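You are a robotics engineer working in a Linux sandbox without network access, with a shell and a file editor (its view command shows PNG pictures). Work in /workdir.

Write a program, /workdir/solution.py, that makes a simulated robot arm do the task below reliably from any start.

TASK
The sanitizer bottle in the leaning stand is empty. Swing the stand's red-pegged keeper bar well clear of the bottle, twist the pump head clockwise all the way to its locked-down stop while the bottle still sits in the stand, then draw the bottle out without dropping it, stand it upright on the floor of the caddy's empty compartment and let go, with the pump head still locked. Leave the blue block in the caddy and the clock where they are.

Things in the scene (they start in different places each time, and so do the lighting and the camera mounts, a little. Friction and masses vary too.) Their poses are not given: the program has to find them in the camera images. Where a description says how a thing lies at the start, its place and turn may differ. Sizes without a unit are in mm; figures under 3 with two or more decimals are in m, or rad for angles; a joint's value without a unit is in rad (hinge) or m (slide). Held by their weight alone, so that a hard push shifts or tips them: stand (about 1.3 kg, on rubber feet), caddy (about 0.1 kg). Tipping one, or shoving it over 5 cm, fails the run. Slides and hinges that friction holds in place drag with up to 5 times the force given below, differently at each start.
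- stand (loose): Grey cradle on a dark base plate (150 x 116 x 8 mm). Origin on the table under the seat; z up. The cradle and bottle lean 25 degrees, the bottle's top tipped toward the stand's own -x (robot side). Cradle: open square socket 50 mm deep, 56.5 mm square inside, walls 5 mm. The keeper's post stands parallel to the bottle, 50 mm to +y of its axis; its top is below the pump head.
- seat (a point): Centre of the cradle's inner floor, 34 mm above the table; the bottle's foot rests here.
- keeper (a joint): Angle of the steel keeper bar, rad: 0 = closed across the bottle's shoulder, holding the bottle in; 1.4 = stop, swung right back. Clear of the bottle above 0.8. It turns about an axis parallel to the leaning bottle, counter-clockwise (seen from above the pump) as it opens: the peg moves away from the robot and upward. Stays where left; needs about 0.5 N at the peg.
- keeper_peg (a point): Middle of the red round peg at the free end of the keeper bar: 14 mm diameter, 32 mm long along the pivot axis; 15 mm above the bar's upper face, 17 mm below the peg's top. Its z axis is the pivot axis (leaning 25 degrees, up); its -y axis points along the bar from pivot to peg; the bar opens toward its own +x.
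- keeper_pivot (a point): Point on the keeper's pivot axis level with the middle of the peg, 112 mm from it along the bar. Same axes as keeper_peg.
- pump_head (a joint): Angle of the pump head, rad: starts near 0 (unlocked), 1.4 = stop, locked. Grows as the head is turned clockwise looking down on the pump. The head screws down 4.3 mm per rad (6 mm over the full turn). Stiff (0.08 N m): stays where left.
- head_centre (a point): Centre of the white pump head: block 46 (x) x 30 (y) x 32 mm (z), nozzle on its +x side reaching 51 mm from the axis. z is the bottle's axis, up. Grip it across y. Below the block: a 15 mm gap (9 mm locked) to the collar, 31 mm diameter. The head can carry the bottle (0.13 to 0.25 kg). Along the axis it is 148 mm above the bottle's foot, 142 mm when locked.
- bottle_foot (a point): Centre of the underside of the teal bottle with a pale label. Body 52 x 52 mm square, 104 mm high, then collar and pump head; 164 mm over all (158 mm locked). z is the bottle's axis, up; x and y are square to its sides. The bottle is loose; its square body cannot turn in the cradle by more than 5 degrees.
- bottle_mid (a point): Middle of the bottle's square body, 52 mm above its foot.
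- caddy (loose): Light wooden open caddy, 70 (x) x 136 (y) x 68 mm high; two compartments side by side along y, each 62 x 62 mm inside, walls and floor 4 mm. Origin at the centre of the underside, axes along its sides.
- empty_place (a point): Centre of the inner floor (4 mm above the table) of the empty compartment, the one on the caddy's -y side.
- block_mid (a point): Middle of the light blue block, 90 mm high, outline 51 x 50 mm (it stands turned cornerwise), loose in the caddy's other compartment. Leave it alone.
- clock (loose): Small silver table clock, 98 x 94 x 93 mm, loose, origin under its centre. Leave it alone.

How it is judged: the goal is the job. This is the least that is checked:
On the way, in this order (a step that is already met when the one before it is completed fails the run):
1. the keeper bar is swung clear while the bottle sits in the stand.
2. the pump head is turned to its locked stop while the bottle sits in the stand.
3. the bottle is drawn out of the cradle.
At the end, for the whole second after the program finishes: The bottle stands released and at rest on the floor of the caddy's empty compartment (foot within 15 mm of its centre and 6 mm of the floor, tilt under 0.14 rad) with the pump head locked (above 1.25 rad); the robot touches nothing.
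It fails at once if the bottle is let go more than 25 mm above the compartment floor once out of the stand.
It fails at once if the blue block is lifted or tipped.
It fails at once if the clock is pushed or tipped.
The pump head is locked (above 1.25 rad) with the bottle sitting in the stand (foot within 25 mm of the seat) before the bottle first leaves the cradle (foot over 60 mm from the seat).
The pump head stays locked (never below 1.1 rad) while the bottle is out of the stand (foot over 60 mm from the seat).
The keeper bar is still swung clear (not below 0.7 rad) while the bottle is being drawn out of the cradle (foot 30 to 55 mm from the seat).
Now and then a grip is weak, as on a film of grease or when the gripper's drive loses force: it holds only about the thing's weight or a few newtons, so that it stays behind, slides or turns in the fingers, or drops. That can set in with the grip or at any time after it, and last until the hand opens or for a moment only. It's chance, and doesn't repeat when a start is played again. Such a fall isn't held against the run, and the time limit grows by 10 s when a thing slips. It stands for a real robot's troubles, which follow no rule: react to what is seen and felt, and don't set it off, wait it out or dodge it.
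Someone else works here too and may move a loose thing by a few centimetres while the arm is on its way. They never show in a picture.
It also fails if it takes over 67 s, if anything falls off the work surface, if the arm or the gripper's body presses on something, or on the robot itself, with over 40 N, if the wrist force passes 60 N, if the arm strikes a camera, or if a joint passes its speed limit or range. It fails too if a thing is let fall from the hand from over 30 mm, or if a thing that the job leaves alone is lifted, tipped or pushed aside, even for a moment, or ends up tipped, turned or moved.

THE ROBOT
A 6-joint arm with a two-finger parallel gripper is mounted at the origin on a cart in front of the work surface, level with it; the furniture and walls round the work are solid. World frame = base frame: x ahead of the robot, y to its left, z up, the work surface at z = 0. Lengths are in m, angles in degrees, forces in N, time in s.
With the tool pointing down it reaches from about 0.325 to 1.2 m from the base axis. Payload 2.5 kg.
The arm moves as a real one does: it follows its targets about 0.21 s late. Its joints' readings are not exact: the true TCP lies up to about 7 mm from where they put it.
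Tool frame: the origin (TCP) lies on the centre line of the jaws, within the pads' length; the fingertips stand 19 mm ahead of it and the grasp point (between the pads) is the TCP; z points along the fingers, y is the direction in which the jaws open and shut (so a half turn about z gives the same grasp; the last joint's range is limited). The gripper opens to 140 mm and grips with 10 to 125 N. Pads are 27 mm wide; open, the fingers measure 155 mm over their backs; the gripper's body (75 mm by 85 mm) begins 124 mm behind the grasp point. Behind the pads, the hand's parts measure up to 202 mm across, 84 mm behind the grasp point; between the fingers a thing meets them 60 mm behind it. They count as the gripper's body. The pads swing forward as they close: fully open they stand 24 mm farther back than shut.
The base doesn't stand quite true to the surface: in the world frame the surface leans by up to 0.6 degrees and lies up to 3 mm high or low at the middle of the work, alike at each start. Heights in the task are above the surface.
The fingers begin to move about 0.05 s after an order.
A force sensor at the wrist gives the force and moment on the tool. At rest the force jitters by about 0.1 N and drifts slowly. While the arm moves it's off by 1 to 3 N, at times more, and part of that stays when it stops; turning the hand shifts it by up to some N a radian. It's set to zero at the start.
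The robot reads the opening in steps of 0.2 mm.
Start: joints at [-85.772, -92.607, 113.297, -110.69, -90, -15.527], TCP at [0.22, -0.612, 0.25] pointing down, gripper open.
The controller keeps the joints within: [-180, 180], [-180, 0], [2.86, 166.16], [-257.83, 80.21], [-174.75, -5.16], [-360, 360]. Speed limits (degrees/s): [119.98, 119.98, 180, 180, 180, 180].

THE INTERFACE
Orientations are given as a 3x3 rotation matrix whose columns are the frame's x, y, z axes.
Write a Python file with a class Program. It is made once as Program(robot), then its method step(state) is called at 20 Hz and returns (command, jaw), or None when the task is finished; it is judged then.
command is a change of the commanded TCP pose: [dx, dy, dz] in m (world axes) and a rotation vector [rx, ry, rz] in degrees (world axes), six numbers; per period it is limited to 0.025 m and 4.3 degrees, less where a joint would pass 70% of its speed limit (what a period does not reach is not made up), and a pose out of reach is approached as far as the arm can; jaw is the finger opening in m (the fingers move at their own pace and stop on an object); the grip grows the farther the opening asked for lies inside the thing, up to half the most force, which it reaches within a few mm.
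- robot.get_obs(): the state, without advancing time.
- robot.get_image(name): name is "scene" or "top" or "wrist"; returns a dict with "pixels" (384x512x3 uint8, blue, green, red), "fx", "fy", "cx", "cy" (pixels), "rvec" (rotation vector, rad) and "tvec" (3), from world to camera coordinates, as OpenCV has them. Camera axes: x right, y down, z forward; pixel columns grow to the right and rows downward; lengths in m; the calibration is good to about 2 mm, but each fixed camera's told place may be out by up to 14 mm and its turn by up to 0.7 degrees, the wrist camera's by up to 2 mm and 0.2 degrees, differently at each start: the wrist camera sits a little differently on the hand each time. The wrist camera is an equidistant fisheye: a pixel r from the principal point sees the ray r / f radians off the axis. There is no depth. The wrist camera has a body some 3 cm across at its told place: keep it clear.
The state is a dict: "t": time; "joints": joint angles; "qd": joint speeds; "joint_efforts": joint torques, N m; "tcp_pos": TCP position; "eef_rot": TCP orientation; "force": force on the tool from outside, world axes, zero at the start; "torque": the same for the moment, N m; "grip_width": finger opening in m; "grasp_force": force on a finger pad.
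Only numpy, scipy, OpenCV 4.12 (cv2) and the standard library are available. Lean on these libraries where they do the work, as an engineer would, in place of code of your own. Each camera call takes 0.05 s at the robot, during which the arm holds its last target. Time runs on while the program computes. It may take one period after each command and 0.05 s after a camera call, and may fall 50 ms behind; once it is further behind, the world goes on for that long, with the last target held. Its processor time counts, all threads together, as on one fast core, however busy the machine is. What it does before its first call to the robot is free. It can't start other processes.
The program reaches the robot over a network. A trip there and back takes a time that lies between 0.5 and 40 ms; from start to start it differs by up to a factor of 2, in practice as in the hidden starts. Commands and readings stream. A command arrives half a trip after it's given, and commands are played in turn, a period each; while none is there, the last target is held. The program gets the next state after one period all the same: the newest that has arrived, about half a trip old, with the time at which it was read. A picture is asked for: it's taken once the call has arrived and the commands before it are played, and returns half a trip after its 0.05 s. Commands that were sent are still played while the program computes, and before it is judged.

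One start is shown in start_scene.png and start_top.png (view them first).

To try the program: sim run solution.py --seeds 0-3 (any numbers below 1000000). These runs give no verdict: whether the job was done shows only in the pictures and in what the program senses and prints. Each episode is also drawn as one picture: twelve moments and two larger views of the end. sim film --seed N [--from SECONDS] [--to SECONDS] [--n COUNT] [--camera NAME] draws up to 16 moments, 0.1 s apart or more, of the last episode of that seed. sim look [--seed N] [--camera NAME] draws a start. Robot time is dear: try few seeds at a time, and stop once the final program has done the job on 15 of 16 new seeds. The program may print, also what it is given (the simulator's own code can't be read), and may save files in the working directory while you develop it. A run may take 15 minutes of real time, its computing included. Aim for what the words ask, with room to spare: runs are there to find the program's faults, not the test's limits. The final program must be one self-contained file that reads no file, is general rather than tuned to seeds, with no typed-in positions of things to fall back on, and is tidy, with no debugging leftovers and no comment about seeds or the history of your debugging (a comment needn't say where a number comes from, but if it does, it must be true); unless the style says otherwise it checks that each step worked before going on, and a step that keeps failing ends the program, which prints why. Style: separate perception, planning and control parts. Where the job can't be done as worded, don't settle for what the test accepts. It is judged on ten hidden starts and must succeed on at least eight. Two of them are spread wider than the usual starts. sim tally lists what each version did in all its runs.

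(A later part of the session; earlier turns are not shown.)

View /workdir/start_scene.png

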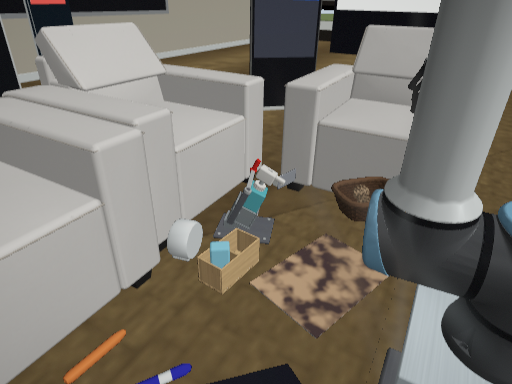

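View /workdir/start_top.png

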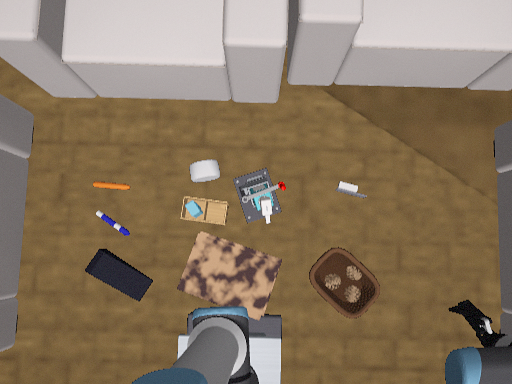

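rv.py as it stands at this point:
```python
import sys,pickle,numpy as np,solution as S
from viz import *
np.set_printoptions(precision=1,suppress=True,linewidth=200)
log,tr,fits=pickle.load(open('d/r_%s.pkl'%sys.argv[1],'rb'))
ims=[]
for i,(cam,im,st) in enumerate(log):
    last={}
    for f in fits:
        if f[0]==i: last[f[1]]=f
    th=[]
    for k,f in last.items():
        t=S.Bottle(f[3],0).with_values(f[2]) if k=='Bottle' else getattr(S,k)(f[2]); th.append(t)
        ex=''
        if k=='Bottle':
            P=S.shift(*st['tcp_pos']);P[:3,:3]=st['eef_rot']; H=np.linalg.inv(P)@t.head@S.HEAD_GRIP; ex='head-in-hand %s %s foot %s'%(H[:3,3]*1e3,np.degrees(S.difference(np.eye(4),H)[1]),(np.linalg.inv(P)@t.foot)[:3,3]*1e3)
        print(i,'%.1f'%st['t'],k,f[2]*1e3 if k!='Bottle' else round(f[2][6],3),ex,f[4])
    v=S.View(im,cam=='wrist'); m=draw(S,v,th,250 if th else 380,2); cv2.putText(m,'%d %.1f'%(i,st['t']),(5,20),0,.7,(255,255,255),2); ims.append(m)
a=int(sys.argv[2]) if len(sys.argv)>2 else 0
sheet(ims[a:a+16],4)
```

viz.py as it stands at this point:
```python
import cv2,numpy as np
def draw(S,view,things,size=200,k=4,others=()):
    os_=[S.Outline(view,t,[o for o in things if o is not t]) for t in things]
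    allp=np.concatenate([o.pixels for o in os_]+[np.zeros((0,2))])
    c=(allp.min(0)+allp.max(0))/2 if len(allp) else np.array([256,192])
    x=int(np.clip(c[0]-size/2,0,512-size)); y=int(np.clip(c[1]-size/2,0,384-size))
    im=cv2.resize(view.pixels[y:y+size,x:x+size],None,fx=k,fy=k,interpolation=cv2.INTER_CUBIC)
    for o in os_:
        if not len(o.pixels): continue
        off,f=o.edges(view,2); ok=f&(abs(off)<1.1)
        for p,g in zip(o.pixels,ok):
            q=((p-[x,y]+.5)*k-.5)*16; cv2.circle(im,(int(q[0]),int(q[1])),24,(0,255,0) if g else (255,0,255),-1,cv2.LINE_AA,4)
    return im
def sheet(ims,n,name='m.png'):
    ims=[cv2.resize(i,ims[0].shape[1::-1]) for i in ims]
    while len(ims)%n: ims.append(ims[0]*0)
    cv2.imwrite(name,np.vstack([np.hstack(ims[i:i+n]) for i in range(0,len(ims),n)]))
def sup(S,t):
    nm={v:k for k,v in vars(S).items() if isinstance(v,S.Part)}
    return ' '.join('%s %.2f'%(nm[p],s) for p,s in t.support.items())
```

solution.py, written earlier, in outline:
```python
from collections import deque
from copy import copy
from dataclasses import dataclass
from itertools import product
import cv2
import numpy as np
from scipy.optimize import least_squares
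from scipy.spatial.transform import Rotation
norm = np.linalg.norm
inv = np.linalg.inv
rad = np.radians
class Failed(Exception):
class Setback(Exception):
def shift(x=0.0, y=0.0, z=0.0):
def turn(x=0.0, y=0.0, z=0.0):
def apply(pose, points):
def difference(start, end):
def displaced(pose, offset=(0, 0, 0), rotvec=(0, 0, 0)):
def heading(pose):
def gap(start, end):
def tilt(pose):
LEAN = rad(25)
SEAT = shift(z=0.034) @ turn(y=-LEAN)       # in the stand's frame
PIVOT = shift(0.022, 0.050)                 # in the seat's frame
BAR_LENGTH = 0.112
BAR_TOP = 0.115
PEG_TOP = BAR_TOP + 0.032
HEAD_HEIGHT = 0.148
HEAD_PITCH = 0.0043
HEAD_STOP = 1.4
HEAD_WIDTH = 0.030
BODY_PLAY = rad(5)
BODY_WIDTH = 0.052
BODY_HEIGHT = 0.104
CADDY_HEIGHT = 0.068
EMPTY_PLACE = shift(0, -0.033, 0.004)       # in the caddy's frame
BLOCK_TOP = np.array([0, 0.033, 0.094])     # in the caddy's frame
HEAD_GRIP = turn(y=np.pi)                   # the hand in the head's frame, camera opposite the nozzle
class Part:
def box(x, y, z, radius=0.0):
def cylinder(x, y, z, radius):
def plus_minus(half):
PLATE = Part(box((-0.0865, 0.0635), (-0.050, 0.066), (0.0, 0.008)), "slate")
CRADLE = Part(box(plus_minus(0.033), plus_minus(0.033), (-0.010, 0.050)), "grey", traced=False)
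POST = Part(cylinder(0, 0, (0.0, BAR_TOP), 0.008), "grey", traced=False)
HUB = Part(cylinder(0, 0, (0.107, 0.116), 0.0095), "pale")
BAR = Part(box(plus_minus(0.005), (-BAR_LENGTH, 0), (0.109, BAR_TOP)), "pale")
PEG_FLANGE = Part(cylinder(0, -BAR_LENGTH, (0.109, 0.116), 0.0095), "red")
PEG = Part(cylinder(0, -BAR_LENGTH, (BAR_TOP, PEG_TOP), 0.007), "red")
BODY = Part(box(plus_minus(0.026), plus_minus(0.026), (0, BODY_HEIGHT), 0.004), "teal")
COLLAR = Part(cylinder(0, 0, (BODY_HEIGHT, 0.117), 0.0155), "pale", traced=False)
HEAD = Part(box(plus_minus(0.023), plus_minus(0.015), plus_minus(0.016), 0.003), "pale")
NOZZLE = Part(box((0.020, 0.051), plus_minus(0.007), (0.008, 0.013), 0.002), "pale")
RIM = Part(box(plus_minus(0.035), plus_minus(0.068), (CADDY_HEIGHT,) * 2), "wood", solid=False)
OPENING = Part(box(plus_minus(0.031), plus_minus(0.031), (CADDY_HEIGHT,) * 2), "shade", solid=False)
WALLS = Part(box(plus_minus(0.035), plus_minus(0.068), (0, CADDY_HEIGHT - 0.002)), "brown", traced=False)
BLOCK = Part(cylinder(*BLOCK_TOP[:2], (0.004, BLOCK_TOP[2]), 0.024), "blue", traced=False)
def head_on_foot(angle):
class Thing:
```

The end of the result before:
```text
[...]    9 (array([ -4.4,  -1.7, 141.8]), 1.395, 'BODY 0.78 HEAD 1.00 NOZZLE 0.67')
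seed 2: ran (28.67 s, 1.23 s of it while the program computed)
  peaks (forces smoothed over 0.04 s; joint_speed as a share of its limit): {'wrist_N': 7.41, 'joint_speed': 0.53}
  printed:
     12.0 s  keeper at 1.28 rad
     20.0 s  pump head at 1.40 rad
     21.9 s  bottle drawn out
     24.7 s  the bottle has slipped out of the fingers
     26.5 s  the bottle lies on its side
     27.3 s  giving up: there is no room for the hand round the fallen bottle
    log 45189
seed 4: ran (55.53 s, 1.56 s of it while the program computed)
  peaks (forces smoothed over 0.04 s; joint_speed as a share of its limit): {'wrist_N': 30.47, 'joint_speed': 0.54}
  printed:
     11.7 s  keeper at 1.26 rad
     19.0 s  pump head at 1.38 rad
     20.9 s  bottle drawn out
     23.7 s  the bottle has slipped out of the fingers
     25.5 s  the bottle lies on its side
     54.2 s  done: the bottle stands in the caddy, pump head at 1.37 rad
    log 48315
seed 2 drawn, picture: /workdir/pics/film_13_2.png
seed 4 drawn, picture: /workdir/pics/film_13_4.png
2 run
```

```bash
cd /workdir; python3 rv.py 45189 4 | tail -8; cp m.png m0.png; python3 rv.py 48315 6 | tail -24; cat > t3.py <<'E'
import solution as S,pickle,numpy as np
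from viz import *
np.set_printoptions(precision=1,suppress=True,linewidth=200)
ims=[]
for k,i in((50003,5),(50003,7),(65603,7),(87486,9),(54260,6),(54260,9)):
    log,tr,fits=pickle.load(open('d/r_%d.pkl'%k,'rb')); cam,im,st=log[i]
    P=S.shift(*st['tcp_pos']);P[:3,:3]=st['eef_rot']; S.Bottle.is_seen=lambda s:True
    v=S.View(im,True); b=S.see_held_bottle(v,P,1.4); print((np.linalg.inv(P)@b.head)[:3,3]*1e3,(np.linalg.inv(P)@b.foot)[:3,3]*1e3,sup(S,b)); ims.append(draw(S,v,[b],170,4))
sheet(ims,3,'m1.png')
E
python3 t3.py
```

View /workdir/m0.png

View /workdir/m.png

View /workdir/m1.png

```text
2 5.3 Bottle 0.113 head-in-hand [-66.6  29.3  60.7] [  0.8   3.1 -82.1] foot [-62.2  23.1 208. ] {'BODY': 1.0, 'HEAD': 0.88, 'NOZZLE': 0.65}
3 12.0 Stand [ 525.7  195.3   -1.  -179.1   -2.3   10.7 1277.7]  {'PLATE': 1.0, 'HUB': 1.0, 'BAR': 1.0, 'PEG_FLANGE': 0.62, 'PEG': 0.88}
3 12.0 Bottle 0.086 head-in-hand [-1.4  5.8 57.1] [ 1.6 -0.1 -0.9] foot [ -1.6   1.8 204.7] {'BODY': 1.0, 'HEAD': 1.0, 'NOZZLE': 0.74}
4 13.8 Stand [ 526.1  195.1   -0.3 -179.7   -0.8    9.8 1281.8]  {'PLATE': 0.99, 'HUB': 1.0, 'BAR': 1.0, 'PEG_FLANGE': 0.38, 'PEG': 0.6}
4 13.8 Bottle 0.089 head-in-hand [ 1.1  0.  -0.7] [ 0.  -0.1  0.3] foot [  0.9   0.  146.9] {'BODY': 1.0, 'HEAD': 0.97, 'NOZZLE': 0.94}
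5 20.0 Bottle 1.399 head-in-hand [-0.8 -0.1  1.5] [ 0.1  1.1 -0. ] foot [  1.9  -0.4 143.5] {'BODY': 1.0, 'HEAD': 1.0, 'NOZZLE': 1.0}
6 21.1 Bottle 1.397 head-in-hand [-0.8 -0.2  1.8] [0.  0.7 0. ] foot [  0.8  -0.2 143.8] {'BODY': 1.0, 'HEAD': 1.0, 'NOZZLE': 1.0}
7 26.5 Bottle 1.39 head-in-hand [-246.7   56.5  306.8] [72.8 59.3 44.3] foot [-115.3    2.7  304.9] {'BODY': 1.0, 'HEAD': 0.84, 'NOZZLE': 0.65}
1 3.9 Bottle 0.162 head-in-hand [-16.8  27.3  47.6] [  4.1   0.2 -80.2] foot [-22.8  19.6 194.5] {'BODY': 1.0, 'HEAD': 0.97, 'NOZZLE': 1.0}
2 5.3 Stand [ 630.6  180.3   -0.6 -203.7    7.4    3.6  124.9]  {'PLATE': 0.98, 'HUB': 0.93, 'BAR': 0.92, 'PEG_FLANGE': 1.0, 'PEG': 0.88}
2 5.3 Bottle 0.208 head-in-hand [-70.1  33.   61.3] [  0.4   3.4 -71.7] foot [-64.   27.4 208.2] {'BODY': 1.0, 'HEAD': 1.0, 'NOZZLE': 1.0}
3 11.7 Stand [ 629.8  180.1   -1.  -205.8   -1.2   10.1 1263.7]  {'PLATE': 0.99, 'HUB': 1.0, 'BAR': 1.0, 'PEG_FLANGE': 0.62, 'PEG': 1.0}
3 11.7 Bottle 0.173 head-in-hand [ 0.4  3.  58.2] [ 1.5 -0.3 -1.5] foot [ -0.4  -0.9 205.4] {'BODY': 1.0, 'HEAD': 1.0, 'NOZZLE': 0.89}
4 13.4 Stand [ 630.1  179.5   -0.3 -204.    -0.8   10.7 1265.7]  {'PLATE': 0.99, 'HUB': 0.92, 'BAR': 1.0, 'PEG_FLANGE': 0.5, 'PEG': 0.6}
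4 13.4 Bottle 0.176 head-in-hand [ 0.8  0.2 -0.7] [ 0.  -0.   0.2] foot [  0.8   0.1 146.5] {'BODY': 1.0, 'HEAD': 0.97, 'NOZZLE': 1.0}
5 19.0 Bottle 1.378 head-in-hand [ 0.1 -0.6  0.1] [0.  1.3 0. ] foot [  3.3  -0.7 142.2] {'BODY': 0.62, 'HEAD': 1.0, 'NOZZLE': 1.0}
6 20.1 Bottle 1.376 head-in-hand [ 0.1 -0.6  0.1] [0.  0.8 0.1] foot [  2.1  -0.7 142.2] {'BODY': 0.64, 'HEAD': 1.0, 'NOZZLE': 1.0}
7 25.5 Caddy [ 616.9 -141.5    3.2 -225.7    0.3   -0.1]  {'RIM': 1.0, 'OPENING': 0.82}
7 25.5 Bottle 1.382 head-in-hand [-223.2 -180.   280.5] [-26.6  74.2   5.9] foot [ -95.1 -125.   308.1] {'BODY': 1.0, 'HEAD': 0.96, 'NOZZLE': 0.0}
8 29.2 Bottle 1.381 head-in-hand [-45.1   2.4  28.5] [ -4.3  44.8 -10.6] foot [ 55.3   2.3 129. ] {'BODY': 1.0, 'HEAD': 0.91, 'NOZZLE': 0.62}
9 37.8 Bottle 1.407 head-in-hand [-46.7  -0.2  27.1] [-3.3 45.7 -8.4] foot [ 55.1  -0.8 126.1] {'BODY': 1.0, 'HEAD': 0.72, 'NOZZLE': 0.5}
10 39.4 Bottle 1.367 head-in-hand [-1.7  0.  65.2] [ 0.3  0.6 -2.7] foot [ -0.3  -0.7 207.3] {'BODY': 1.0, 'HEAD': 1.0, 'NOZZLE': 0.95}
11 41.1 Bottle 1.363 head-in-hand [ 0.7  0.5 -0.6] [ 0.  0. -0.] foot [  0.8   0.4 141.5] {'BODY': 0.97, 'HEAD': 1.0, 'NOZZLE': 1.0}
12 45.2 Bottle 1.359 head-in-hand [ 0.4 -0.5 -0.2] [ 0.1  0.1 -0.2] foot [  0.6  -0.7 142. ] {'BODY': 0.7, 'HEAD': 1.0, 'NOZZLE': 1.0}
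12 45.2 Caddy [ 617.  -142.3    4.  -225.4   -1.2    0.7]  {'RIM': 1.0, 'OPENING': 0.85}
13 46.4 Bottle 1.36 head-in-hand [ 0.4 -0.4 -0.2] [ 0.   0.1 -0.2] foot [  0.6  -0.5 142. ] {'BODY': 0.73, 'HEAD': 1.0, 'NOZZLE': 1.0}
13 46.4 Caddy [ 616.6 -142.5    3.2 -226.3   -0.1   -0.2]  {'RIM': 1.0, 'OPENING': 0.75}
14 47.3 Bottle 1.358 head-in-hand [ 0.3 -0.4 -0. ] [ 0.   0.1 -0.2] foot [  0.5  -0.5 142.1] {'BODY': 0.73, 'HEAD': 1.0, 'NOZZLE': 1.0}
14 47.3 Caddy [ 616.9 -143.     4.1 -227.6    0.4   -2. ]  {'RIM': 1.0, 'OPENING': 0.72}
15 52.3 Bottle 1.345 head-in-hand [ 0.1 -0.4 -0.2] [-0.   2.6 -0.2] foot [  6.5  -0.4 141.8] {'BODY': 0.73, 'HEAD': 1.0, 'NOZZLE': 1.0}
16 54.2 Caddy [ 616.7 -143.1    3.4 -227.9    0.6   -2.2]  {'RIM': 1.0, 'OPENING': 0.76}
16 54.2 Bottle 1.375 head-in-hand [-3.1 -0.6 59.8] [-0.1  2.7  0.6] foot [  3.6  -0.4 201.7] {'BODY': 1.0, 'HEAD': 1.0, 'NOZZLE': 0.89}
[-0.8 -1.6  6.4] [-22.6  -0.8 146.7] BODY 0.43 HEAD 0.79 NOZZLE 0.90
[-0.8 -1.6  6.4] [-22.8  -0.3 146.6] BODY 0.46 HEAD 0.86 NOZZLE 0.90
[ 1.7 -0.3 -1.6] [ -2.4  -0.2 140.2] BODY 0.95 HEAD 0.14 NOZZLE 0.72
[-0.6 -1.   4.1] [-22.2  -0.7 144.5] BODY 0.56 HEAD 0.80 NOZZLE 1.00
[ 1.6  0.3 -2.2] [ -2.1  -0.4 139.7] BODY 0.91 HEAD 0.48 NOZZLE 1.00
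[ 2.6  0.2 -2.7] [ -4.2  -0.2 139. ] BODY 0.95 HEAD 0.00 NOZZLE 1.00
```

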